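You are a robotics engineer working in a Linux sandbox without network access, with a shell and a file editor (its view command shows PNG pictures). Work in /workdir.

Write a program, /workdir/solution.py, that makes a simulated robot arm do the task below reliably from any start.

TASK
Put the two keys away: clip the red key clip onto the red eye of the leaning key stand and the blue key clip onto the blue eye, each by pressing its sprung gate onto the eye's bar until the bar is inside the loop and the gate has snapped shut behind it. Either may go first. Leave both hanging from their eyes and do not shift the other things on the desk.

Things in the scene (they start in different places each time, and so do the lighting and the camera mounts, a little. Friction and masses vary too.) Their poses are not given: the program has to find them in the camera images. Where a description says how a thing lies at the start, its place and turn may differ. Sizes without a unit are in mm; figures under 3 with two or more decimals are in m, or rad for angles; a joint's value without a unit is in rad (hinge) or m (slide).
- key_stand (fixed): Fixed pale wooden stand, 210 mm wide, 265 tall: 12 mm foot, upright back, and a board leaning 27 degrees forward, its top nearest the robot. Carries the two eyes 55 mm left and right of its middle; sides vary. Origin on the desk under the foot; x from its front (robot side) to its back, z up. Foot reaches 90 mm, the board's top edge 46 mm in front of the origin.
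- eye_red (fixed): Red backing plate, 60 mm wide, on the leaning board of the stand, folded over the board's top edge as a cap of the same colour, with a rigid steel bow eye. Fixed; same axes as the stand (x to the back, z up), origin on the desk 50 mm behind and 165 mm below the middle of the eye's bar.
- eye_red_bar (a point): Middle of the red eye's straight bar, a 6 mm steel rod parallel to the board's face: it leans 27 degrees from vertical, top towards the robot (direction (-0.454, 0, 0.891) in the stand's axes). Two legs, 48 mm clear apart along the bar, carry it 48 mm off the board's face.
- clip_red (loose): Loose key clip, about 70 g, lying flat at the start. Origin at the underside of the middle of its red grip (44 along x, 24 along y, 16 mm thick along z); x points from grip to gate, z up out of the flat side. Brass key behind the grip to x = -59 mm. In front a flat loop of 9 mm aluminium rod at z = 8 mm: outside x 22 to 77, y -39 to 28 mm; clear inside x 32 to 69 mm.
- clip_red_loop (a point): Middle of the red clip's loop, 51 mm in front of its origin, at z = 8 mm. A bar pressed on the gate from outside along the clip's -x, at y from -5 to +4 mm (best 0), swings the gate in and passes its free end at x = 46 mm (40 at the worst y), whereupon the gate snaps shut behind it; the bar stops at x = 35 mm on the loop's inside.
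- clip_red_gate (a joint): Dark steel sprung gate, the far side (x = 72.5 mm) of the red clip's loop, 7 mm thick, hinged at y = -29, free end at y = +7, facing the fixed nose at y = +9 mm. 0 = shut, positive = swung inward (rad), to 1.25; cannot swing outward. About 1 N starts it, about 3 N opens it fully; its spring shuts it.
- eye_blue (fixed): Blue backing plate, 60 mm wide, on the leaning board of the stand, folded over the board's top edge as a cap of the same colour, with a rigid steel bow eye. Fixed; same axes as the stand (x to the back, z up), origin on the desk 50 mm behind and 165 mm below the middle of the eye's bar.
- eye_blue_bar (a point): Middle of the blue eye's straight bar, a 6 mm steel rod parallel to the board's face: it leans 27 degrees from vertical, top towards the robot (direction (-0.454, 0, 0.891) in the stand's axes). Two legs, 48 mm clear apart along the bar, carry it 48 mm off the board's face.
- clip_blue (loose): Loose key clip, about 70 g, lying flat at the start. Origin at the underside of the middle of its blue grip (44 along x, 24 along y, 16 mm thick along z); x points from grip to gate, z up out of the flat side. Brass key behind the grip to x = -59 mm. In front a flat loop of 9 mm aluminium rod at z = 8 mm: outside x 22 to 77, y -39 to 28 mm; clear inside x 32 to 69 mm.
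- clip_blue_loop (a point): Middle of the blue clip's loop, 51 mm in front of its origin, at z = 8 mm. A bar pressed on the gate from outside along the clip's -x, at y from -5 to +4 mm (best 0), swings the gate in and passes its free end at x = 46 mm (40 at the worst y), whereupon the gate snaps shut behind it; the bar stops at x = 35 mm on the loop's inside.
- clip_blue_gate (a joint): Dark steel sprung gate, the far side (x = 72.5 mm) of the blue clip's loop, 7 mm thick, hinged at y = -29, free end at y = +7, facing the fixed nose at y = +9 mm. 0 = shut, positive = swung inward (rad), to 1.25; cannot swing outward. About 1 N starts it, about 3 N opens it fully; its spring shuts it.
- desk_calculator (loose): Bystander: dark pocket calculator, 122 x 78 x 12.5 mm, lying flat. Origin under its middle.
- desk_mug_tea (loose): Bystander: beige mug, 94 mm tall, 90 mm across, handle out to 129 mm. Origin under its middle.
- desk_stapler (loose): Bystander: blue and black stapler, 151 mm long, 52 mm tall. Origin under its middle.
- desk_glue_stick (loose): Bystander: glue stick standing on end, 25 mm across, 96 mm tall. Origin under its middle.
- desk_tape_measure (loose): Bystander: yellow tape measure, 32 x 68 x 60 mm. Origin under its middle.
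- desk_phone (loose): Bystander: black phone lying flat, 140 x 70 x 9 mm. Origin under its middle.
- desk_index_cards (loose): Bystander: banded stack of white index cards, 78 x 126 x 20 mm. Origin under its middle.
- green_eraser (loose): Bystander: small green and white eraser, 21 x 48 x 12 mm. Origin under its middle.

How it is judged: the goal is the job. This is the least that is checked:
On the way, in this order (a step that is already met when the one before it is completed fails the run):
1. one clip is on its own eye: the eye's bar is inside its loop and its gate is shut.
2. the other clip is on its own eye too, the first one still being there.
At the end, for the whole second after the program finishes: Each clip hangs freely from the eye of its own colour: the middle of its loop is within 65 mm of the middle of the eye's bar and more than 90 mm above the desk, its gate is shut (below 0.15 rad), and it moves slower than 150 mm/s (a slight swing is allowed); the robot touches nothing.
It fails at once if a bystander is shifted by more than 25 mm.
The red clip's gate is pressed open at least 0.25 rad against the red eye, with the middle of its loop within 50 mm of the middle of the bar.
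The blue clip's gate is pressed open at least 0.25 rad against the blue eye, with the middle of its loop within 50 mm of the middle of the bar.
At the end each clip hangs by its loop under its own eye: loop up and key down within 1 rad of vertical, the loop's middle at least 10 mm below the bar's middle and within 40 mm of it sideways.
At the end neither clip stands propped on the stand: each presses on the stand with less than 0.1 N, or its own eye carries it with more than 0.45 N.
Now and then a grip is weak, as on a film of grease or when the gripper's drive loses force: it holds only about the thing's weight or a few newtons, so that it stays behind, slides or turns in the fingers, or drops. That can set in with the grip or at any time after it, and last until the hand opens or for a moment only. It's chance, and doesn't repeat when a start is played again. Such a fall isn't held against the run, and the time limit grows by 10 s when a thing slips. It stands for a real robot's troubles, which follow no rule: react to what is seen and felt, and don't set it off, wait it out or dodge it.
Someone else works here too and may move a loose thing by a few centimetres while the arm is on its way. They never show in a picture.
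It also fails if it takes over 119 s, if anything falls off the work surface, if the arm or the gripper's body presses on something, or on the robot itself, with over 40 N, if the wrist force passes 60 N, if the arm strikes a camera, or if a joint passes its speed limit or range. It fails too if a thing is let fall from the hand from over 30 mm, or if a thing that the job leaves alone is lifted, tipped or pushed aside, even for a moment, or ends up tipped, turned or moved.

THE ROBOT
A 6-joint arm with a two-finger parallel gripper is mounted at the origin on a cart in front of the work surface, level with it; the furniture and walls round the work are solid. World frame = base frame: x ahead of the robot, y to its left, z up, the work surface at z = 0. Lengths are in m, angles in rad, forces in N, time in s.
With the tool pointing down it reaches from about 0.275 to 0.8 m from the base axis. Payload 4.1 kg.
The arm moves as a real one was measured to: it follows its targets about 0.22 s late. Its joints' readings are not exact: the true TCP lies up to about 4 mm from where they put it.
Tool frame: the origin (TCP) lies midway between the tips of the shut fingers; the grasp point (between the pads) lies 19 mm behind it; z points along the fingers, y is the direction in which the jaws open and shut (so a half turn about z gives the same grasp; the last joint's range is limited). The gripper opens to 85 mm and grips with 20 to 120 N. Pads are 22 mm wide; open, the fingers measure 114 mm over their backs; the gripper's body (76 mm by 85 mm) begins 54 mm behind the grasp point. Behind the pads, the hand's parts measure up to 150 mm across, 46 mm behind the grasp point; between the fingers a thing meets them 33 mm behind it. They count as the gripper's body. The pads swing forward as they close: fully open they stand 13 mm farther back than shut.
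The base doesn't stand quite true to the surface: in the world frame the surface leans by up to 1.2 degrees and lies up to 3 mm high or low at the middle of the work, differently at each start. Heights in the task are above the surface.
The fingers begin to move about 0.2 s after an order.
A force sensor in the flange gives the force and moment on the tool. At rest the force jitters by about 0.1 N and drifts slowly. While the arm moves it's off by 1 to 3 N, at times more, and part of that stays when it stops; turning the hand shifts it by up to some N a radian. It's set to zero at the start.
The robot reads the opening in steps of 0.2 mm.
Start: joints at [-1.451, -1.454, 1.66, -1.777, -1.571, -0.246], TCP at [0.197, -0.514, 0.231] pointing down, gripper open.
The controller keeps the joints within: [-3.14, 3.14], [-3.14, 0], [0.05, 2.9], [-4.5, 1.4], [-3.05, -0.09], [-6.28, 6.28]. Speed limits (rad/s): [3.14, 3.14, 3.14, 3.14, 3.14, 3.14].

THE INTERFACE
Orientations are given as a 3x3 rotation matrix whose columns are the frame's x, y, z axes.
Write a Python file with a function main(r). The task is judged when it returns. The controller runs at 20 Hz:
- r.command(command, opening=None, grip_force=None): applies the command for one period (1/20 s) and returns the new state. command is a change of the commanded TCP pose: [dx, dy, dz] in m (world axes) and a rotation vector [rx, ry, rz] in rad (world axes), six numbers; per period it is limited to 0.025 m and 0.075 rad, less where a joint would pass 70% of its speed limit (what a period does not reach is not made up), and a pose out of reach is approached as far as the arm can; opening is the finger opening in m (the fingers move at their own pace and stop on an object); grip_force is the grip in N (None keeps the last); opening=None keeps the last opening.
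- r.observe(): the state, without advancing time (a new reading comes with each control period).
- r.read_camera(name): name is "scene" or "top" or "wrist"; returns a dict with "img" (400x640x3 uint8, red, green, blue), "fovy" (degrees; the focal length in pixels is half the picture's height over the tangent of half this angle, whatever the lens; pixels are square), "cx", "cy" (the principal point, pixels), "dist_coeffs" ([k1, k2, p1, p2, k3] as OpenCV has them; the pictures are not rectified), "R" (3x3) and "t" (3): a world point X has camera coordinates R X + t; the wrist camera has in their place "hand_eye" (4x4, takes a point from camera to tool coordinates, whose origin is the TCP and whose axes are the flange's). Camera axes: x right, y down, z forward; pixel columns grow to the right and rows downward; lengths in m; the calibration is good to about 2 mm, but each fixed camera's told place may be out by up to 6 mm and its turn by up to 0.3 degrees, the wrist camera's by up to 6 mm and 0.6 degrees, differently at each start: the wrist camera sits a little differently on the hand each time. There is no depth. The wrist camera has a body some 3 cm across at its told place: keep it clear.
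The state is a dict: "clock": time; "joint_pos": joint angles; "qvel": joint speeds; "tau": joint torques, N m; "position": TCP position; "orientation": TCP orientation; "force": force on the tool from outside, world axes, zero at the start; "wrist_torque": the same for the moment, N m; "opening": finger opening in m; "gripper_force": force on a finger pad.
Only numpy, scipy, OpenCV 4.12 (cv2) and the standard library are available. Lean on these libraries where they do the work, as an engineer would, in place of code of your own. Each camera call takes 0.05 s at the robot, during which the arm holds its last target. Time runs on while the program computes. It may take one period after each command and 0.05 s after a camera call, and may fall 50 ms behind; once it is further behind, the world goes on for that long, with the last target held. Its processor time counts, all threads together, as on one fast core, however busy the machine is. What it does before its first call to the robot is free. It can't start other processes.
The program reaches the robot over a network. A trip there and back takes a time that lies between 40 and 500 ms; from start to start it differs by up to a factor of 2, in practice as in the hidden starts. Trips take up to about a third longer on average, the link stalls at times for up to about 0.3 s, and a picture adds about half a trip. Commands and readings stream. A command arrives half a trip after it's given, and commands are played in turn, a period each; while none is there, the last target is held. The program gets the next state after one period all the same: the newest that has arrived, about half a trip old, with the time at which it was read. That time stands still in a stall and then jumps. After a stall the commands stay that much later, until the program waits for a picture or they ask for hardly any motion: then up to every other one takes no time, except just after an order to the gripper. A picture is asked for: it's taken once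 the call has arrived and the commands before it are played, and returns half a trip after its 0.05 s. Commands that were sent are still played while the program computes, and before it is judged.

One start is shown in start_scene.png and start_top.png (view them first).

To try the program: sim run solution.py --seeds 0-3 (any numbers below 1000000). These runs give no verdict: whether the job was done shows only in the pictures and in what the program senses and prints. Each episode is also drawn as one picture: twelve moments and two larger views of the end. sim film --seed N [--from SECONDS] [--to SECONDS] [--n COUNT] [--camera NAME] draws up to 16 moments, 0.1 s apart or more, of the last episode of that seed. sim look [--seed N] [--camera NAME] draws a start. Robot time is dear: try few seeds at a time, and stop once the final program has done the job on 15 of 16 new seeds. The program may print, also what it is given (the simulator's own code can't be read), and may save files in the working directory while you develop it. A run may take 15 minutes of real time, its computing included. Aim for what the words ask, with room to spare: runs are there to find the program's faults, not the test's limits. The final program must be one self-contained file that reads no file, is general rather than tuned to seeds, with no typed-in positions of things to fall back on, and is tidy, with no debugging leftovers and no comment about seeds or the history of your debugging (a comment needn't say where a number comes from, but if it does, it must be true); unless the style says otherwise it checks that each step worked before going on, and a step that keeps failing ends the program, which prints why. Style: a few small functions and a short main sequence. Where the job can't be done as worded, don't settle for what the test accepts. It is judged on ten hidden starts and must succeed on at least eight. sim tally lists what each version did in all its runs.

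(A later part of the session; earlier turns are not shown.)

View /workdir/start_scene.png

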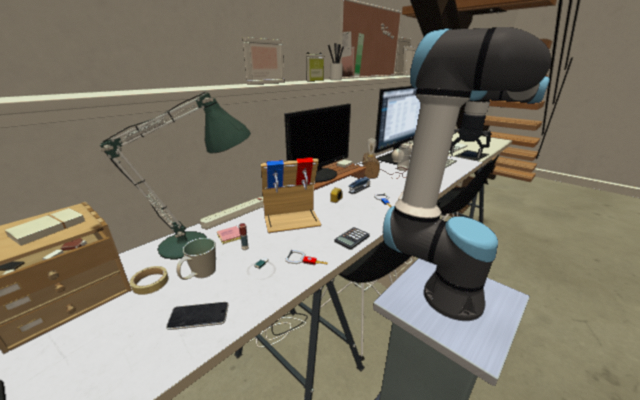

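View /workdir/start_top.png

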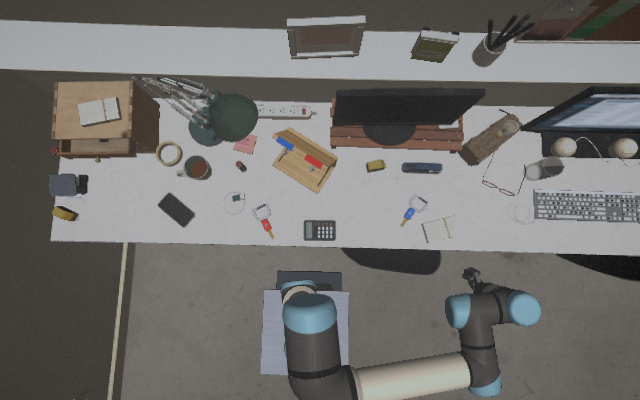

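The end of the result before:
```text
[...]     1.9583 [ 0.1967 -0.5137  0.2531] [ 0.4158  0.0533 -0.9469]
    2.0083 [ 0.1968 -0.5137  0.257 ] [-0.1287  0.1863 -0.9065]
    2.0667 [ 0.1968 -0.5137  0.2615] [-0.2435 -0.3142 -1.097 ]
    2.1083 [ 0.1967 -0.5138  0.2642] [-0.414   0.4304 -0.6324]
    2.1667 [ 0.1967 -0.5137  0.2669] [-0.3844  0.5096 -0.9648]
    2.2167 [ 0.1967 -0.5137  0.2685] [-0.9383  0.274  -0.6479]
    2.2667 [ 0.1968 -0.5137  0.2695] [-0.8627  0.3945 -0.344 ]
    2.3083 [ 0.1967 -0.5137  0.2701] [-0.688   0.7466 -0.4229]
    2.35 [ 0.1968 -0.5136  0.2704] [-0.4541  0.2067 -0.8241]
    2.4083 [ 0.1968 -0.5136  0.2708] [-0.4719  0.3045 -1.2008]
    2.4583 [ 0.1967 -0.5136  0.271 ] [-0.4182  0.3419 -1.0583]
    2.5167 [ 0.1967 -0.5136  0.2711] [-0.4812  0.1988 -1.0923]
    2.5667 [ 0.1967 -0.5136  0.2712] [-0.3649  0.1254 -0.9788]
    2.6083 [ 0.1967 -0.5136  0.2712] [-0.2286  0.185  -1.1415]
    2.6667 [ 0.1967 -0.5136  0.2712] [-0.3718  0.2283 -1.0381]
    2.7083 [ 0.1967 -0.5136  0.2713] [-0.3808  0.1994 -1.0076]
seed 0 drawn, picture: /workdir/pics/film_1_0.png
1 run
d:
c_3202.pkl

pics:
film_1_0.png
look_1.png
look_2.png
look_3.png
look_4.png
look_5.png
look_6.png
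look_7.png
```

```bash
cd /workdir; cat > a0.py <<'E'
import cv2,numpy as np,pickle
np.set_printoptions(precision=4,suppress=True)
o=pickle.load(open('d/c_3202.pkl','rb'))
def K(c):
    f=200/np.tan(np.radians(c['fovy'])/2); return np.array([[f,0,c['cx']],[0,f,c['cy']],[0,0,1]])
def tri(a,b):
    P=[np.c_[o[n]['R'],o[n]['t']] for n in('top','scene')]
    u=[cv2.undistortPoints(np.float32([[p]]),K(o[n]),o[n]['dist_coeffs']).reshape(2,1) for n,p in(('top',a),('scene',b))]
    X=cv2.triangulatePoints(*P,*u).ravel(); return X[:3]/X[3]
def pl(p,z,n='top'):
    c=o[n];u=cv2.undistortPoints(np.float32([[p]]),K(c),c['dist_coeffs']).ravel();d=c['R'].T@np.r_[u,1];C=-c['R'].T@c['t'];return C+d*(z-C[2])/d[2]
for n in('top','scene'): print(-o[n]['R'].T@o[n]['t'])
print('lamp',tri((236,117),(227,133)),'cap',pl((284,143),.265),pl((313,161),.265),'edge',pl((300,245),0),pl((300,100),0),'clips',pl((266,226),.01),pl((409,215),.01), 'mon',tri((335,92),(286,113)),tri((483,92),(351,105)))
for p in [(196,168),(241,166),(375,166),(421,168),(438,229),(176,209),(319,230)]: print(p,pl(p,0.02))
def fk(q):
    d=[.1625,0,0,.1333,.0997,.0996];a=[0,-.425,-.3922,0,0,0];al=[np.pi/2,0,0,np.pi/2,-np.pi/2,0];T=np.diag([-1.,-1,1,1])
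    for i in range(6):
        c,s,ca,sa=np.cos(q[i]),np.sin(q[i]),np.cos(al[i]),np.sin(al[i])
        T=T@np.array([[c,-s*ca,s*sa,a[i]*c],[s,c*ca,-c*sa,a[i]*s],[0,sa,ca,d[i]],[0,0,0,1]])
    return T
print(fk([-1.4511, -1.4535,  1.66  , -1.7773, -1.5708, -0.2461]))
a=cv2.resize(o['top']['img'][100:260,140:480,::-1],None,fx=4,fy=4,interpolation=cv2.INTER_CUBIC)
b=cv2.resize(o['scene']['img'][140:300,140:480,::-1],None,fx=4,fy=4,interpolation=cv2.INTER_CUBIC)
cv2.imwrite('m.png',np.vstack([a,b]))
E
python3 a0.py
```

View /workdir/m.png

```text
[ 0.3277 -0.0151  1.4226]
[-0.1255  0.6718  0.5801]
lamp [0.6743 0.1968 0.398 ] cap [0.6575 0.0979 0.265 ] [0.5983 0.0043 0.265 ] edge [0.3334 0.0569 0.    ] [0.911  0.0619 0.    ] clips [0.4046 0.1865 0.01  ] [ 0.4477 -0.3574  0.01  ] mon [ 0.7287 -0.0934  0.4137] [ 0.7234 -0.5201  0.3891]
(196, 168) [0.6273 0.4602 0.02  ]
(241, 166) [0.6355 0.2869 0.02  ]
(375, 166) [ 0.6359 -0.2309  0.02  ]
(421, 168) [ 0.628 -0.407  0.02 ]
(438, 229) [ 0.3946 -0.4612  0.02  ]
(176, 209) [0.4682 0.5281 0.02  ]
(319, 230) [ 0.3894 -0.0152  0.02  ]
[[-0.9338 -0.3577 -0.      0.196 ]
 [-0.3577  0.9338 -0.     -0.5136]
 [ 0.     -0.     -1.      0.4046]
 [ 0.      0.      0.      1.    ]]
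```

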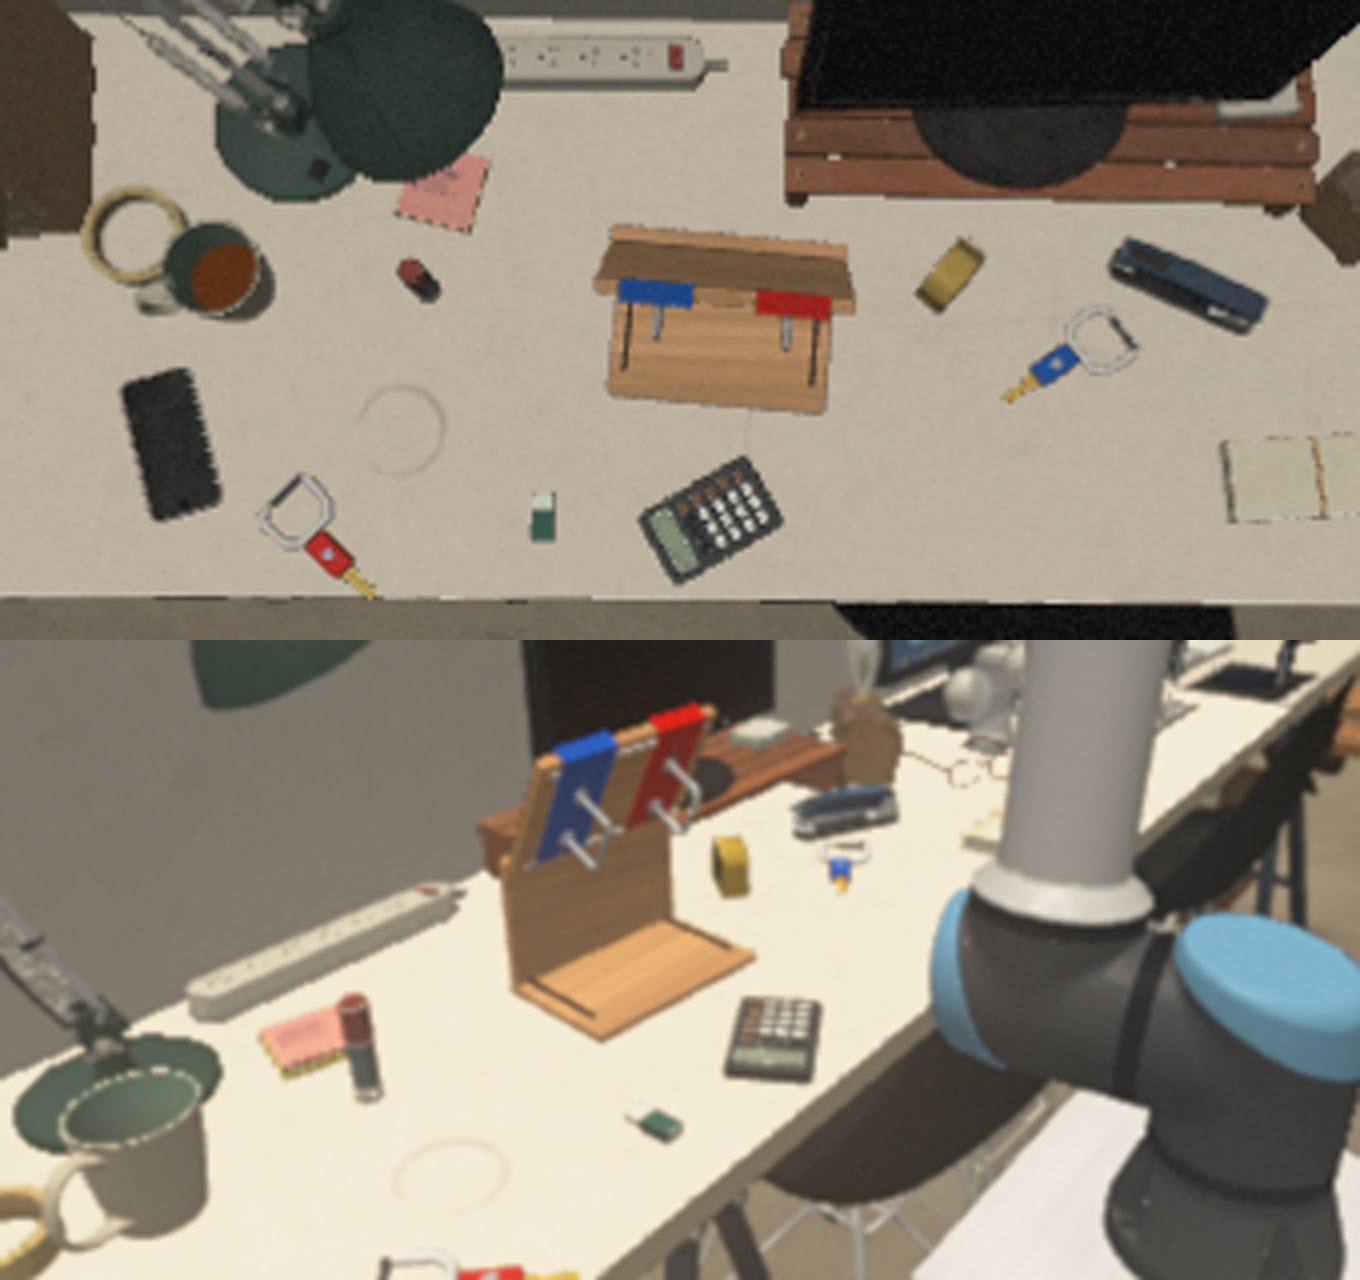

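```bash
cd /workdir; cat > base.py <<'E'
import numpy as np, cv2, pickle
from scipy.spatial.transform import Rotation as Rot
np.set_printoptions(precision=4,suppress=True,linewidth=150)
def pose(R,p):
    T=np.eye(4);T[:3,:3]=R;T[:3,3]=p;return T
def shift(x=0,y=0,z=0): return pose(np.eye(3),[x,y,z])
def turn(ax,a): return pose(Rot.from_euler(ax,a).as_matrix(),[0,0,0])
FLIP=turn('x',np.pi)
class Arm:
    def __init__(s,r):
        s.r=r;s.s=r.observe();s.T=s.pose()
    def pose(s): return pose(s.s['orientation'],s.s['position'])
    def step(s,T,**k):
        d=np.r_[T[:3,3]-s.T[:3,3],Rot.from_matrix(T[:3,:3]@s.T[:3,:3].T).as_rotvec()]
        s.s=s.r.command(d,**k);s.T=T
    def move(s,T,v=.25,w=.8,**k):
        A=s.T;rv=Rot.from_matrix(T[:3,:3]@A[:3,:3].T).as_rotvec();d=T[:3,3]-A[:3,3]
        n=int(max(np.linalg.norm(d)/v,np.linalg.norm(rv)/w,.2)*1.57*20)+1
        for i in range(1,n+1):
            u=.5-.5*np.cos(np.pi*i/n)
            s.step(pose(Rot.from_rotvec(rv*u).as_matrix()@A[:3,:3],A[:3,3]+u*d),**k)
    def wait(s,t,**k):
        for i in range(int(t*20)): s.step(s.T,**k)
    def shot(s,n='wrist'):
        c=s.r.read_camera(n);s.wait(.05);c['T']=s.pose();c['s']=s.s;c['cmd']=s.T;return c
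def K(c):
    f=200/np.tan(np.radians(c['fovy'])/2); return np.array([[f,0,c['cx']],[0,f,c['cy']],[0,0,1]])
def pl(c,p,z):
    u=cv2.undistortPoints(np.float32([[p]]),K(c),c['dist_coeffs']).ravel();d=c['R'].T@np.r_[u,1];C=-c['R'].T@c['t'];return C+d*(z-C[2])/d[2]
E
cat > p1.py <<'E'
exec(open('/workdir/base.py').read())
def main(r):
    a=Arm(r);L=[]
    top=a.shot('top');L.append(a.shot())
    P=lambda x,y,z:pl(top,(140+x/4,100+y/4),z)
    for g,l in (((1055,366),(1101,339)),((329,554),(297,513))):
        p=P(*g,.012);d=P(*l,.012)-p;C=shift(p[0],p[1],0)@turn('z',np.arctan2(d[1],d[0]))
        if g[0]<500: a.move(shift(.42,0,.17)@FLIP)
        for x,h in((-.0,.16),(0,.1),(0,.05)):
            a.move(C@shift(x,0,h)@FLIP);a.wait(.7);L.append(a.shot())
        if g[0]>500:a.move(C@shift(0,0,.17)@FLIP)
    a.wait(1,opening=.05);L.append(a.shot())
    a.move(C@shift(0,0,.012)@FLIP);a.wait(.5);L.append(a.shot())
    for i in range(100):
        a.step(shift(z=-.00025)@a.T)
        print(a.s['clock'],round(a.T[2,3],4),a.s['position'],a.s['force'])
        if a.s['force'][2]>5:break
    for i in range(12):
        a.wait(.05);print(a.s['position'],a.s['force'])
    a.move(shift(z=.008)@a.T);L.append(a.shot())
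    for i in range(25):
        a.wait(.05,opening=0,grip_force=80);print(a.s['opening'],a.s['gripper_force'],a.s['force'])
    L.append(a.shot())
    a.move(shift(z=.13)@a.T);a.wait(.7);L.append(a.shot())
    b=P(655,292,.265);rr=P(793,305,.265);y=b-rr;yaw=np.arctan2(y[1],y[0])-np.pi/2;m=(b+rr)/2
    S=shift(m[0],m[1],0)@turn('z',yaw)@shift(.04);print(S)
    B=S@shift(-.05,-.055,.165)@turn('y',-np.radians(27))
    for x,z in((-.17,.03),(-.14,.0),(-.11,0)):
        a.move(B@shift(x,0,z-.005)@FLIP);a.wait(.7);L.append(a.shot());print(a.s['joint_pos'],a.s['force'])
    L.append(a.shot('scene'));L.append(top)
    pickle.dump(L,open('d/e1.pkl','wb'))
E
sim run p1.py --seeds 0; python3 -c "
import pickle,cv2,numpy as np
L=pickle.load(open('d/e1.pkl','rb'));I=[c['img'][...,::-1] for c in L];print(len(I));I+=[I[0]]*3
cv2.imwrite('m.png',np.vstack([np.hstack(I[i:i+3]) for i in range(0,16,3)]))"
```

View /workdir/m.png

```text
seed 0: stopped at 23.27 s: the force at the wrist passed 60 N (23.27 s)
  peaks (forces smoothed over 0.04 s; joint_speed as a share of its limit): {'wrist_N': 60.22, 'joint_speed': 0.19}
  printed:
    20.375 0.0117 [0.3573 0.3504 0.012 ] [-8.018 -7.08   0.436]
    20.425 0.0115 [0.3573 0.3504 0.012 ] [-7.9864 -7.1324  0.229 ]
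    20.475 0.0112 [0.3573 0.3504 0.012 ] [-7.8441 -6.9645  0.4693]
    20.5333 0.011 [0.3573 0.3504 0.012 ] [-7.7479 -6.9103  0.3854]
    20.575 0.0107 [0.3573 0.3504 0.012 ] [-7.7857 -7.0237  0.4164]
    20.6333 0.0105 [0.3573 0.3504 0.012 ] [-7.8708 -7.0908  0.3544]
    20.675 0.0102 [0.3573 0.3504 0.012 ] [-7.8658 -6.9923  0.3627]
    20.725 0.01 [0.3573 0.3504 0.0119] [-8.044  -6.826   0.3838]
    20.775 0.0097 [0.3573 0.3504 0.0119] [-8.0742 -7.0119  0.5303]
    20.825 0.0095 [0.3573 0.3504 0.0117] [-8.1088 -7.1853  0.6757]
    20.8833 0.0092 [0.3573 0.3504 0.0115] [-8.111  -7.1621  0.5923]
    20.9167 0.009 [0.3573 0.3504 0.0114] [-8.4046 -6.9989  0.2156]
    20.975 0.0087 [0.3573 0.3504 0.0111] [-7.9916 -7.0773  0.2514]
    21.0333 0.0085 [0.3573 0.3504 0.0108] [-8.0893 -6.9327  0.3766]
    21.075 0.0082 [0.3573 0.3504 0.0106] [-7.9127 -7.0953  0.3471]
    21.125 0.008 [0.3573 0.3504 0.0104] [-8.1614 -7.0475  0.4845]
    21.175 0.0077 [0.3573 0.3504 0.0101] [-8.2901 -7.1357  0.655 ]
    21.225 0.0075 [0.3573 0.3504 0.0099] [-7.7925 -7.2048  0.7186]
    21.2667 0.0072 [0.3573 0.3504 0.0097] [-7.9615 -6.9484  0.7634]
    21.3333 0.007 [0.3573 0.3504 0.0094] [-8.0017 -6.8441  0.6836]
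    21.375 0.0067 [0.3573 0.3504 0.0092] [-8.2841 -6.918   1.0495]
    21.425 0.0065 [0.3573 0.3504 0.0089] [-7.8555 -6.5871  0.6454]
    21.475 0.0062 [0.3573 0.3504 0.0087] [-8.2116 -6.691   0.6154]
    21.525 0.006 [0.3573 0.3504 0.0084] [-8.1914 -6.4044  0.3468]
    21.5833 0.0057 [0.3573 0.3504 0.0082] [-8.0919 -6.6913  0.0679]
    21.6333 0.0055 [0.3573 0.3504 0.0079] [-7.9051 -6.9087 -0.0994]
    21.6667 0.0052 [0.3573 0.3504 0.0077] [-7.8621 -6.6538 -0.1655]
    21.7333 0.005 [0.3573 0.3504 0.0074] [-7.8851 -6.6542 -0.067 ]
    21.775 0.0047 [0.3573 0.3504 0.0072] [-7.7481 -6.5619  0.0394]
    21.825 0.0045 [0.3573 0.3504 0.007 ] [-7.496  -6.6863  0.1663]
    21.875 0.0042 [0.3573 0.3504 0.0067] [-7.9111 -7.036   0.1092]
    21.925 0.004 [0.3573 0.3504 0.0065] [-7.8371 -6.708   0.6743]
    21.9833 0.0037 [0.3573 0.3504 0.0062] [-8.1704 -6.7982  0.4376]
    22.0167 0.0035 [0.3573 0.3504 0.006 ] [-7.9209 -6.7857  0.2782]
    22.075 0.0032 [0.3573 0.3504 0.0057] [-8.0724 -6.8949  0.4944]
    22.125 0.003 [0.3573 0.3504 0.0055] [-8.0444 -6.9985  0.3967]
    22.175 0.0027 [0.3573 0.3504 0.0052] [-8.1288 -7.0168  0.3451]
    22.225 0.0025 [0.3573 0.3504 0.0049] [-8.0048 -6.8162  0.1064]
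    22.275 0.0022 [0.3573 0.3504 0.0047] [-8.2825 -6.8846  0.1868]
    22.3333 0.002 [0.3573 0.3504 0.0044] [-7.8195 -6.7066  0.2998]
    22.375 0.0017 [0.3573 0.3504 0.0042] [-7.8856 -6.5083  0.36  ]
    22.425 0.0015 [0.3573 0.3504 0.004 ] [-7.7274 -6.6213  0.4175]
    22.4833 0.0012 [0.3573 0.3504 0.0037] [-8.0834 -6.9641  0.4344]
    22.525 0.001 [0.3573 0.3504 0.0035] [-7.8447 -6.741   0.261 ]
    22.575 0.0007 [0.3573 0.3504 0.0032] [-8.0143 -6.7997  0.4087]
    22.6333 0.0005 [0.3573 0.3504 0.0029] [-8.0331 -7.1341  0.0716]
    22.675 0.0002 [0.3573 0.3504 0.0027] [-7.9918 -7.4429  0.0262]
    22.725 -0.0 [0.3573 0.3504 0.0025] [-7.967  -7.3027 -0.1078]
    22.7667 -0.0003 [0.3573 0.3504 0.0023] [-8.9999 -7.9102  4.3061]
    22.825 -0.0005 [0.3573 0.3505 0.0022] [-12.0527 -10.0606  11.6655]
    [0.3573 0.3505 0.0021] [-14.3453 -11.9769  17.3114]
    [0.3573 0.3505 0.002 ] [-16.3229 -13.9226  22.8026]
    [0.3574 0.3506 0.0019] [-18.5059 -15.8186  28.0845]
    [0.3574 0.3506 0.0018] [-20.7529 -17.848   33.5642]
    [0.3575 0.3506 0.0018] [-22.7269 -19.983   39.0729]
    [0.3575 0.3507 0.0017] [-25.1937 -21.9632  45.2585]
seed 0 drawn, picture: /workdir/pics/film_2_0.png
1 run
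Traceback (most recent call last):
  File "<string>", line 3, in <module>
    L=pickle.load(open('d/e1.pkl','rb'));I=[c['img'][...,::-1] for c in L];print(len(I));I+=[I[0]]*3
                  ~~~~^^^^^^^^^^^^^^^^^
FileNotFoundError: [Errno 2] No such file or directory: 'd/e1.pkl'
```

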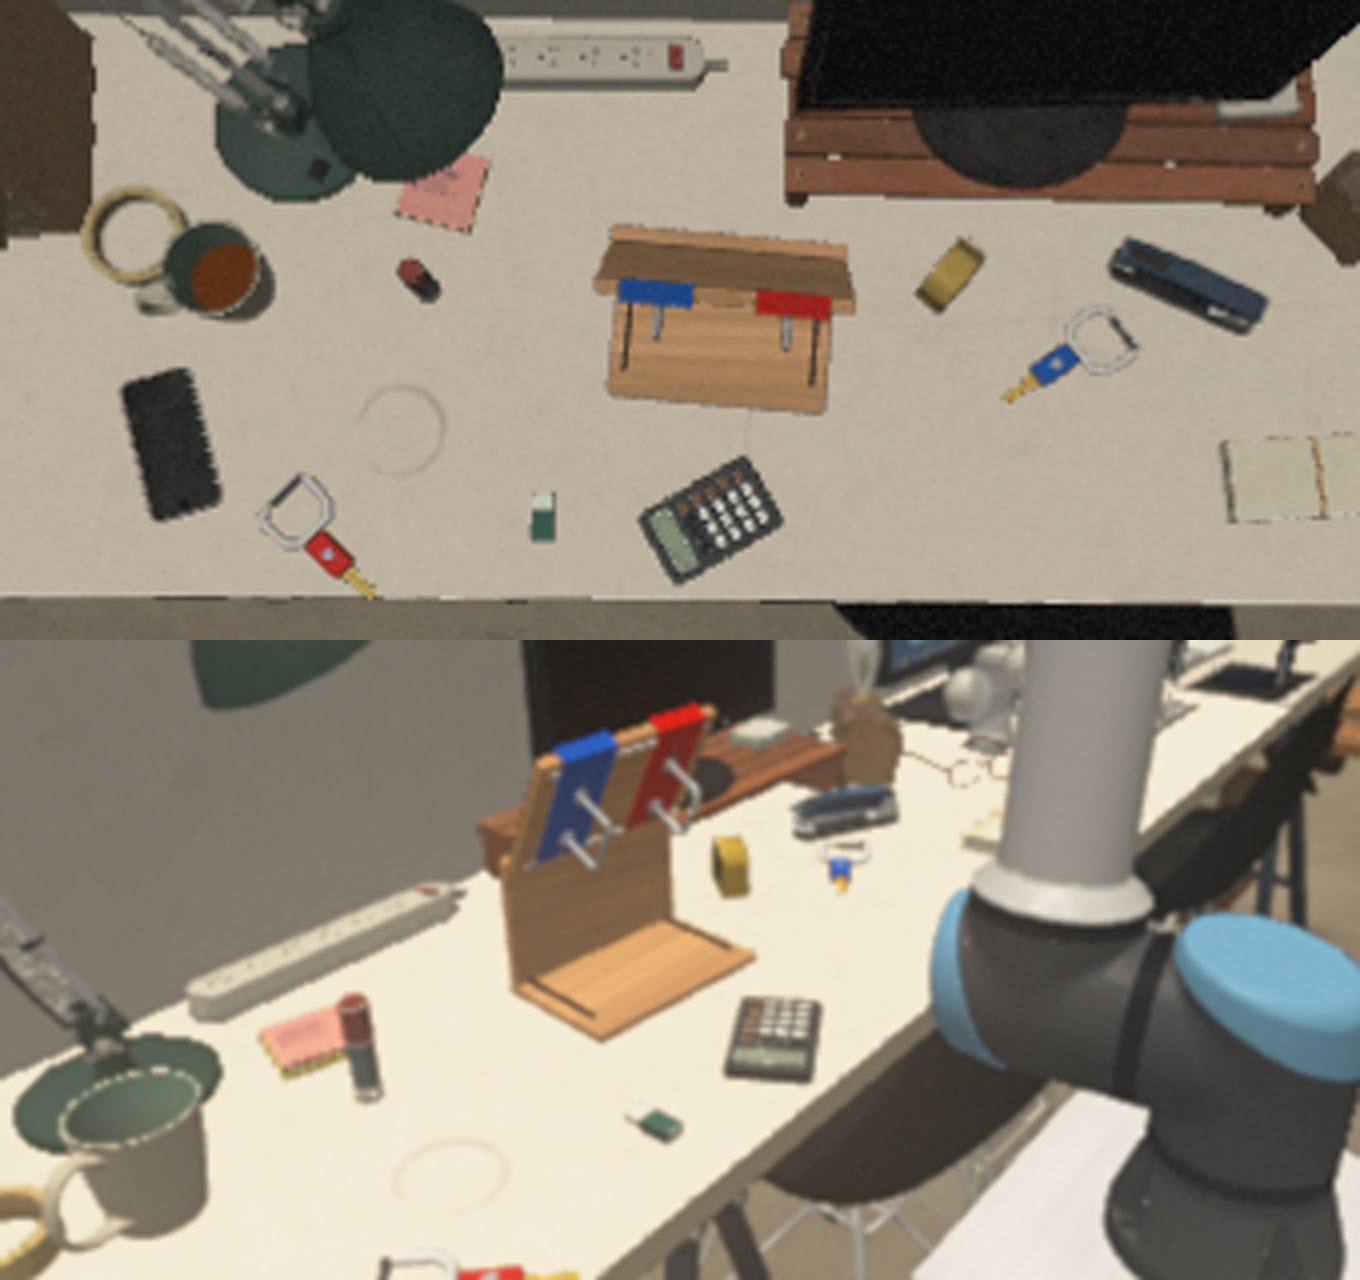

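```bash
cd /workdir; python3 - <<'E'
s=open('p1.py').read()
i=s.index("    for i in range(100)");j=s.index("    for i in range(25)")
s=s[:i]+"    a.move(shift(z=-.002)@a.T);L.append(a.shot())\n"+s[j:]
open('p1.py','w').write(s)
E
sim run p1.py --seeds 0; python3 -c "
import pickle,cv2,numpy as np
L=pickle.load(open('d/e1.pkl','rb'));I=[c['img'][...,::-1] for c in L];print(len(I));I+=[I[0]]*3
cv2.imwrite('m.png',np.vstack([np.hstack(I[i:i+3]) for i in range(0,16,3)]))"
```

View /workdir/m.png

```text
seed 0: ran (34.13 s)
  peaks (forces smoothed over 0.04 s; joint_speed as a share of its limit): {'wrist_N': 8.1, 'joint_speed': 0.27}
  printed:
    0.049893999999999994 0.0 [-7.9459 -7.0663  0.5605]
    0.049893999999999994 0.0 [-8.0642 -6.9077  0.6534]
    0.049893999999999994 0.0 [-8.1867 -7.0688  0.6079]
    0.049893999999999994 0.0 [-8.2224 -6.9293  0.5143]
    0.049893999999999994 0.0 [-8.2191 -6.8815  0.7589]
    0.049893999999999994 0.0 [-8.2389 -6.8595  0.5859]
    0.049893999999999994 0.0 [-8.1811 -6.7517  0.6569]
    0.049893999999999994 0.0 [-8.1093 -7.0714  0.4961]
    0.049893999999999994 0.0 [-8.1791 -6.8567  0.4746]
    0.047671 0.0 [-8.1337 -7.0048  0.2916]
    0.038037999999999995 0.0 [-8.2013 -7.0076  0.4416]
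    0.031862999999999995 0.0 [-7.9902 -6.9385  0.5401]
    0.024453 12.278092607011786 [-7.4232 -6.3284  1.7261]
    0.021736 78.4087336063385 [-9.9061 -8.346   5.8456]
    0.021736 78.43411803245544 [-9.6304 -8.1958  6.9002]
    0.021736 78.43204379081726 [-9.5313 -8.2392  6.7796]
    0.021736 78.43189001083374 [-9.5326 -8.1427  6.7674]
    0.021736 78.43288064002991 [-9.6758 -8.1409  6.8671]
    0.021736 78.4321403503418 [-9.6529 -8.1618  6.7928]
    0.021736 78.43173623085022 [-9.7876 -8.1685  6.8809]
    0.021736 78.4329092502594 [-9.8099 -8.0736  6.842 ]
    0.021736 78.4328305721283 [-9.5224 -8.1685  6.6997]
    0.021736 78.43250155448914 [-9.4569 -8.0569  6.7211]
    0.021736 78.43193292617798 [-9.5939 -8.2488  6.7631]
    0.021736 78.43231558799744 [-9.4909 -8.0255  6.8948]
    [[ 0.9955  0.0946  0.      0.5938]
     [-0.0946  0.9955  0.     -0.0251]
     [ 0.      0.      1.      0.    ]
     [ 0.      0.      0.      1.    ]]
    [-0.734  -2.0417  2.6559 -2.573  -1.2966 -0.585 ] [-5.2791 -1.6353 -3.1799]
    [-0.6412 -1.8231  2.5967 -2.7548 -1.3326 -0.4966] [-6.1932 -2.0907 -2.8865]
    [-0.5937 -1.768   2.5153 -2.7386 -1.3518 -0.452 ] [-6.1863 -2.3709 -3.3172]
seed 0 drawn, picture: /workdir/pics/film_3_0.png
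1 run
17
```

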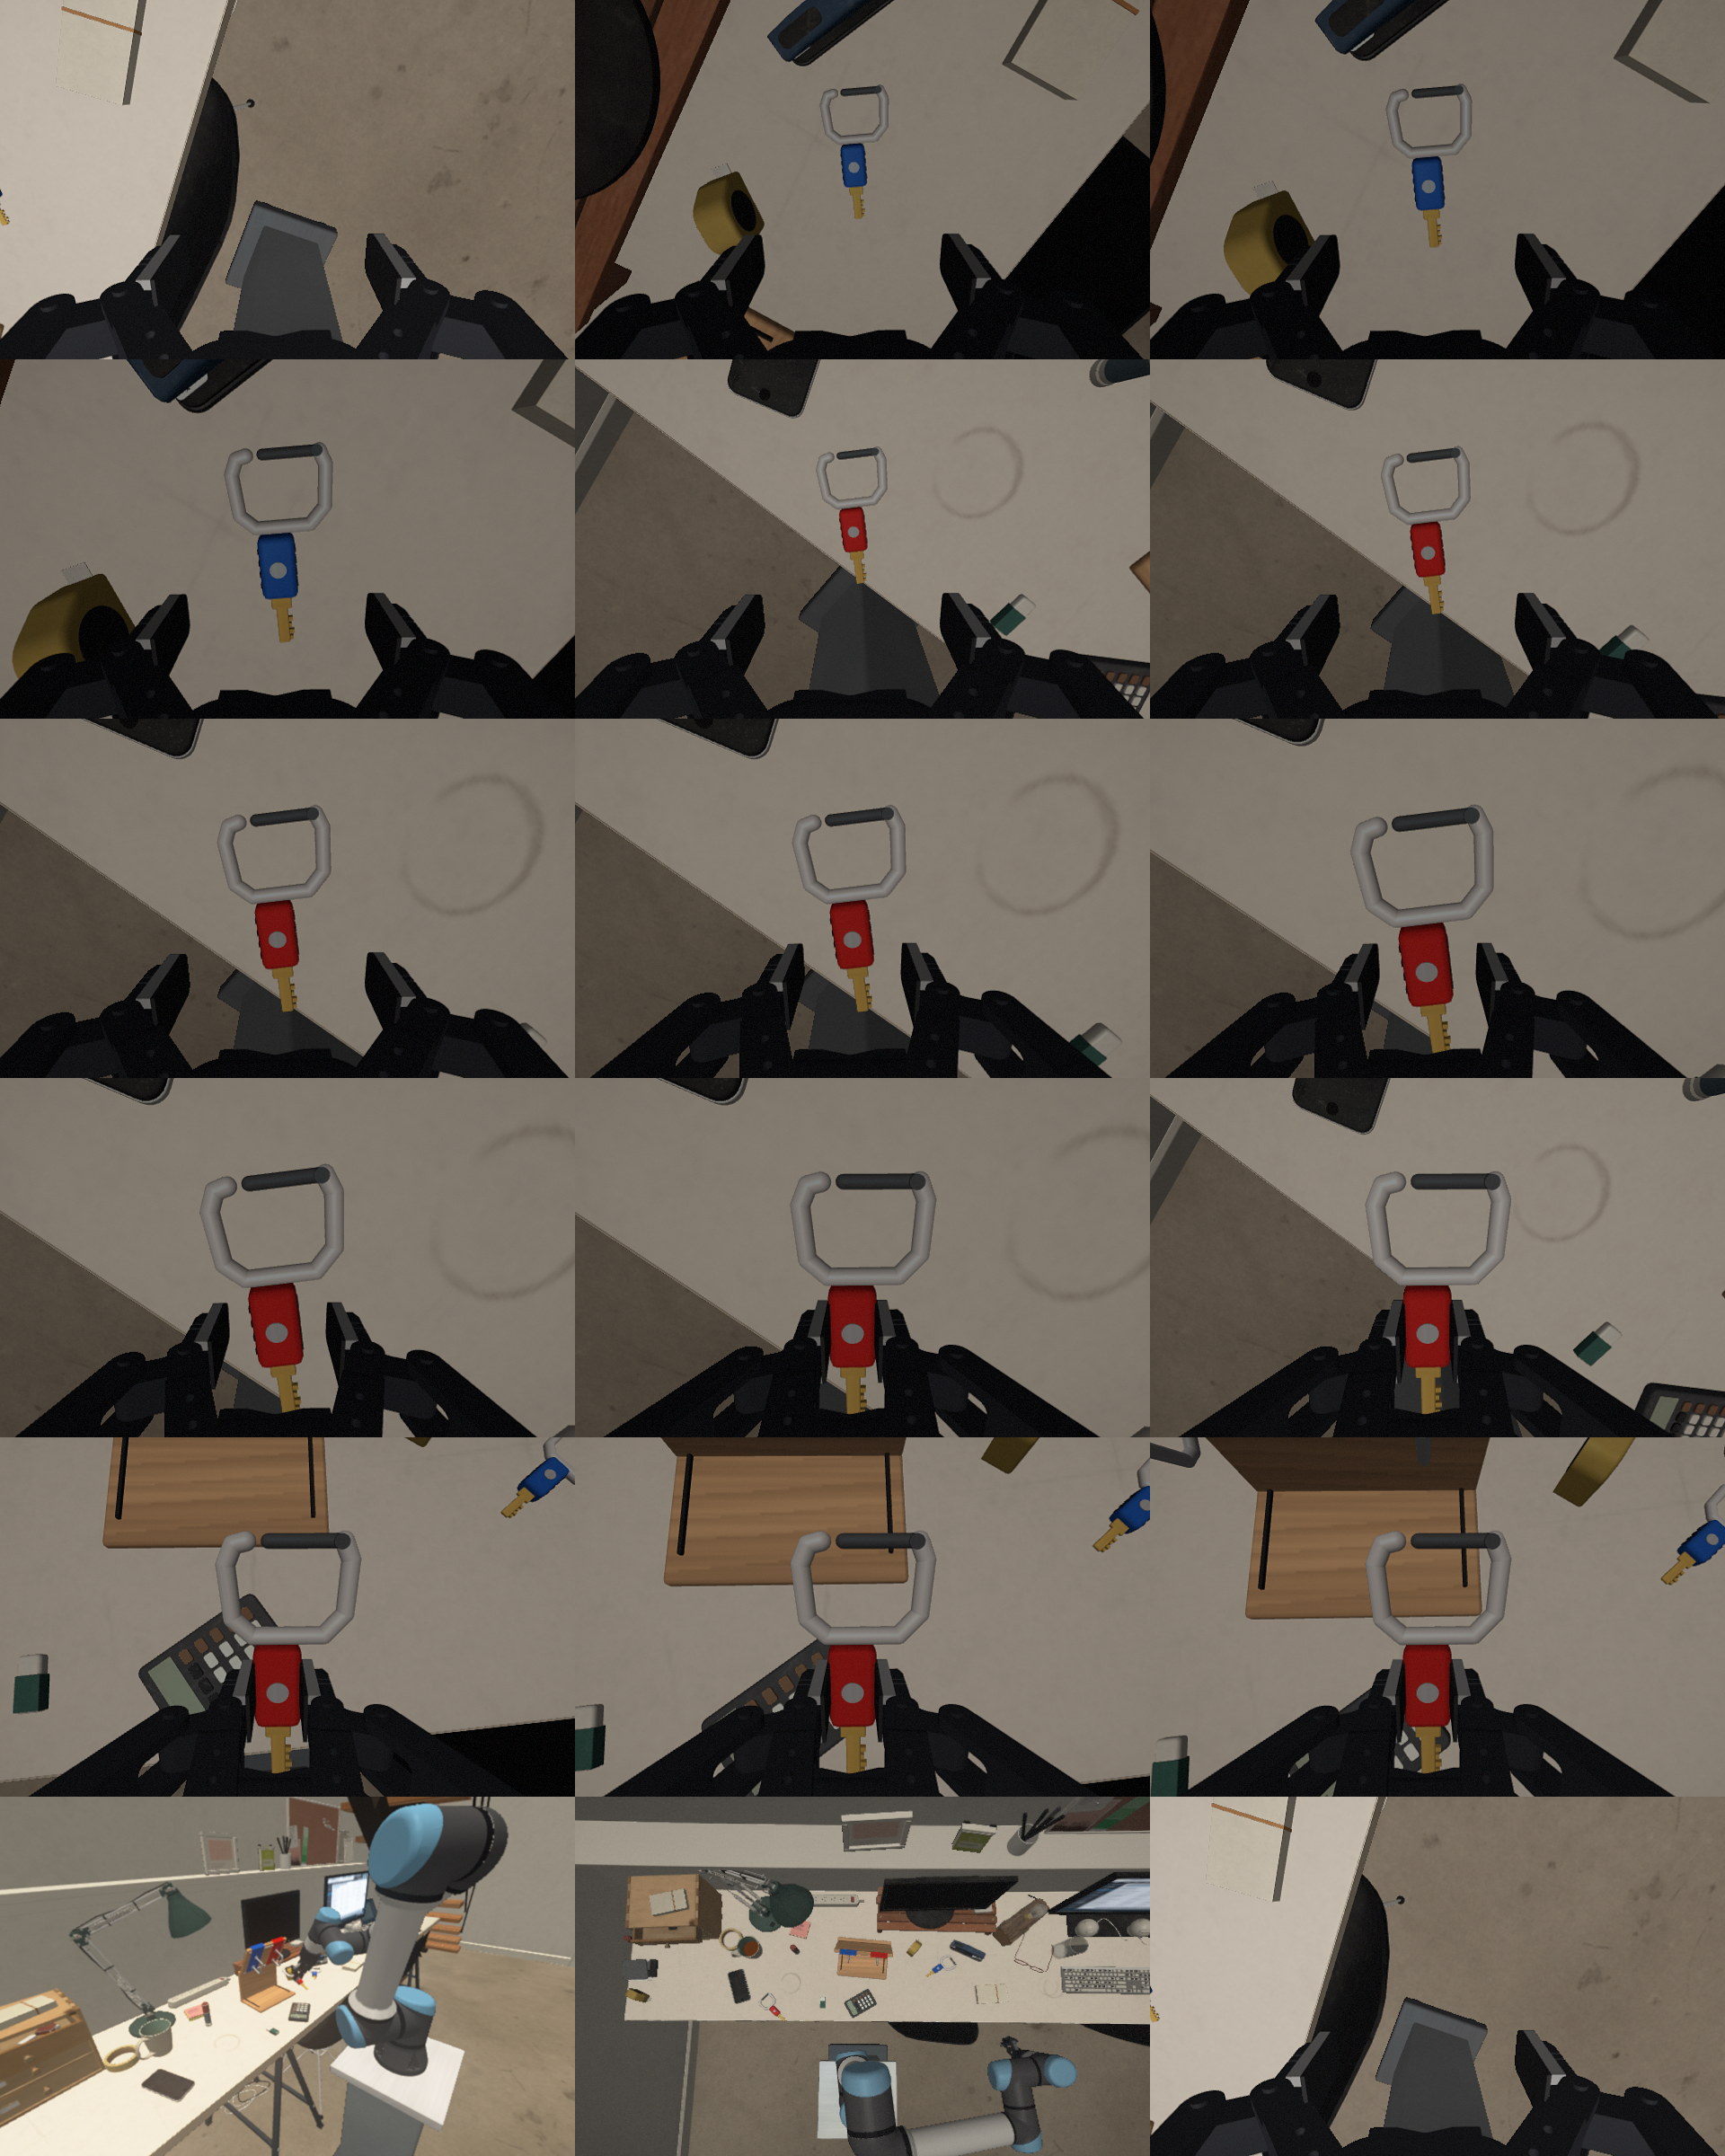

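```bash
cd /workdir; python3 -c "
import pickle,cv2,numpy as np
L=pickle.load(open('d/e1.pkl','rb'));I=[c['img'][...,::-1] for c in L]
z=lambda i:cv2.convertScaleAbs(cv2.resize(i,None,fx=3,fy=3,interpolation=cv2.INTER_CUBIC),alpha=1.7)
cv2.imwrite('m.png',np.vstack([np.hstack([z(I[9][80:400,200:420]),z(I[11][80:400,200:420])]),z(I[3][240:400,90:530])]))"
cat > p2.py <<'E'
exec(open('/workdir/base.py').read())
def main(r):
    a=Arm(r);L=[]
    top=a.shot('top')
    P=lambda x,y,z:pl(top,(140+x/4,100+y/4),z)
    b=P(655,292,.265);rr=P(793,305,.265);y=b-rr;yaw=np.arctan2(y[1],y[0])-np.pi/2;m=(b+rr)/2
    S=shift(m[0],m[1],0)@turn('z',yaw)@shift(.04)
    a.move(shift(.4,-.15,.25)@FLIP)
    for x,y,z,t,w in((-.14,0,.2,50,0),(-.12,0,.17,55,0),(-.14,-.08,.16,55,25),(-.14,.08,.16,55,-25),(-.11,.055,.1,60,0),(-.14,.055,.12,27,0),(-.125,.055,.122,27,0)):
        a.move(S@shift(x,y,z)@turn('z',np.radians(w))@turn('y',-np.radians(t))@FLIP);a.wait(.7);L.append(a.shot());print(a.s['joint_pos'],a.s['force'])
        if t==60:L.append(a.shot('scene'))
    L.append(top)
    pickle.dump((L,S),open('d/e2.pkl','wb'))
E
sim run p2.py --seeds 0; python3 -c "
import pickle,cv2,numpy as np
L,S=pickle.load(open('d/e2.pkl','rb'));I=[c['img'][...,::-1] for c in L];print(len(I))
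cv2.imwrite('m2.png',np.vstack([np.hstack(I[i:i+3]) for i in range(0,9,3)]))"
```

View /workdir/m.png

View /workdir/m2.png

```text
seed 0: ran (20.78 s)
  peaks (forces smoothed over 0.04 s; joint_speed as a share of its limit): {'wrist_N': 0.8, 'joint_speed': 0.62}
  printed:
    [-0.5434 -1.9575  2.6626 -3.0969 -1.2321 -0.3001] [-4.2841 -3.3027 -4.1504]
    [-0.5322 -1.6827  2.7206 -3.5214 -1.2165 -0.262 ] [-4.1061 -2.0781 -4.1607]
    [-1.0973 -1.8726  2.634  -2.5178 -0.6231 -1.3434] [-5.26   -3.8333 -4.4583]
    [ 0.1671 -1.4801  2.5468 -3.4678 -2.1253  0.4486] [-1.6599 -2.1386 -4.5243]
    [-0.2968 -1.1019  2.7196 -4.2269 -1.3961 -0.1021] [-3.6038 -2.4586 -4.3281]
    [-0.2432 -1.7262  2.4661 -2.7774 -1.5036 -0.1325] [-5.473  -3.0756 -3.0682]
    [-0.2364 -1.6883  2.4289 -2.7786 -1.5066 -0.1264] [-6.1323 -2.3837 -2.6547]
seed 0 drawn, picture: /workdir/pics/film_4_0.png
1 run
9
```

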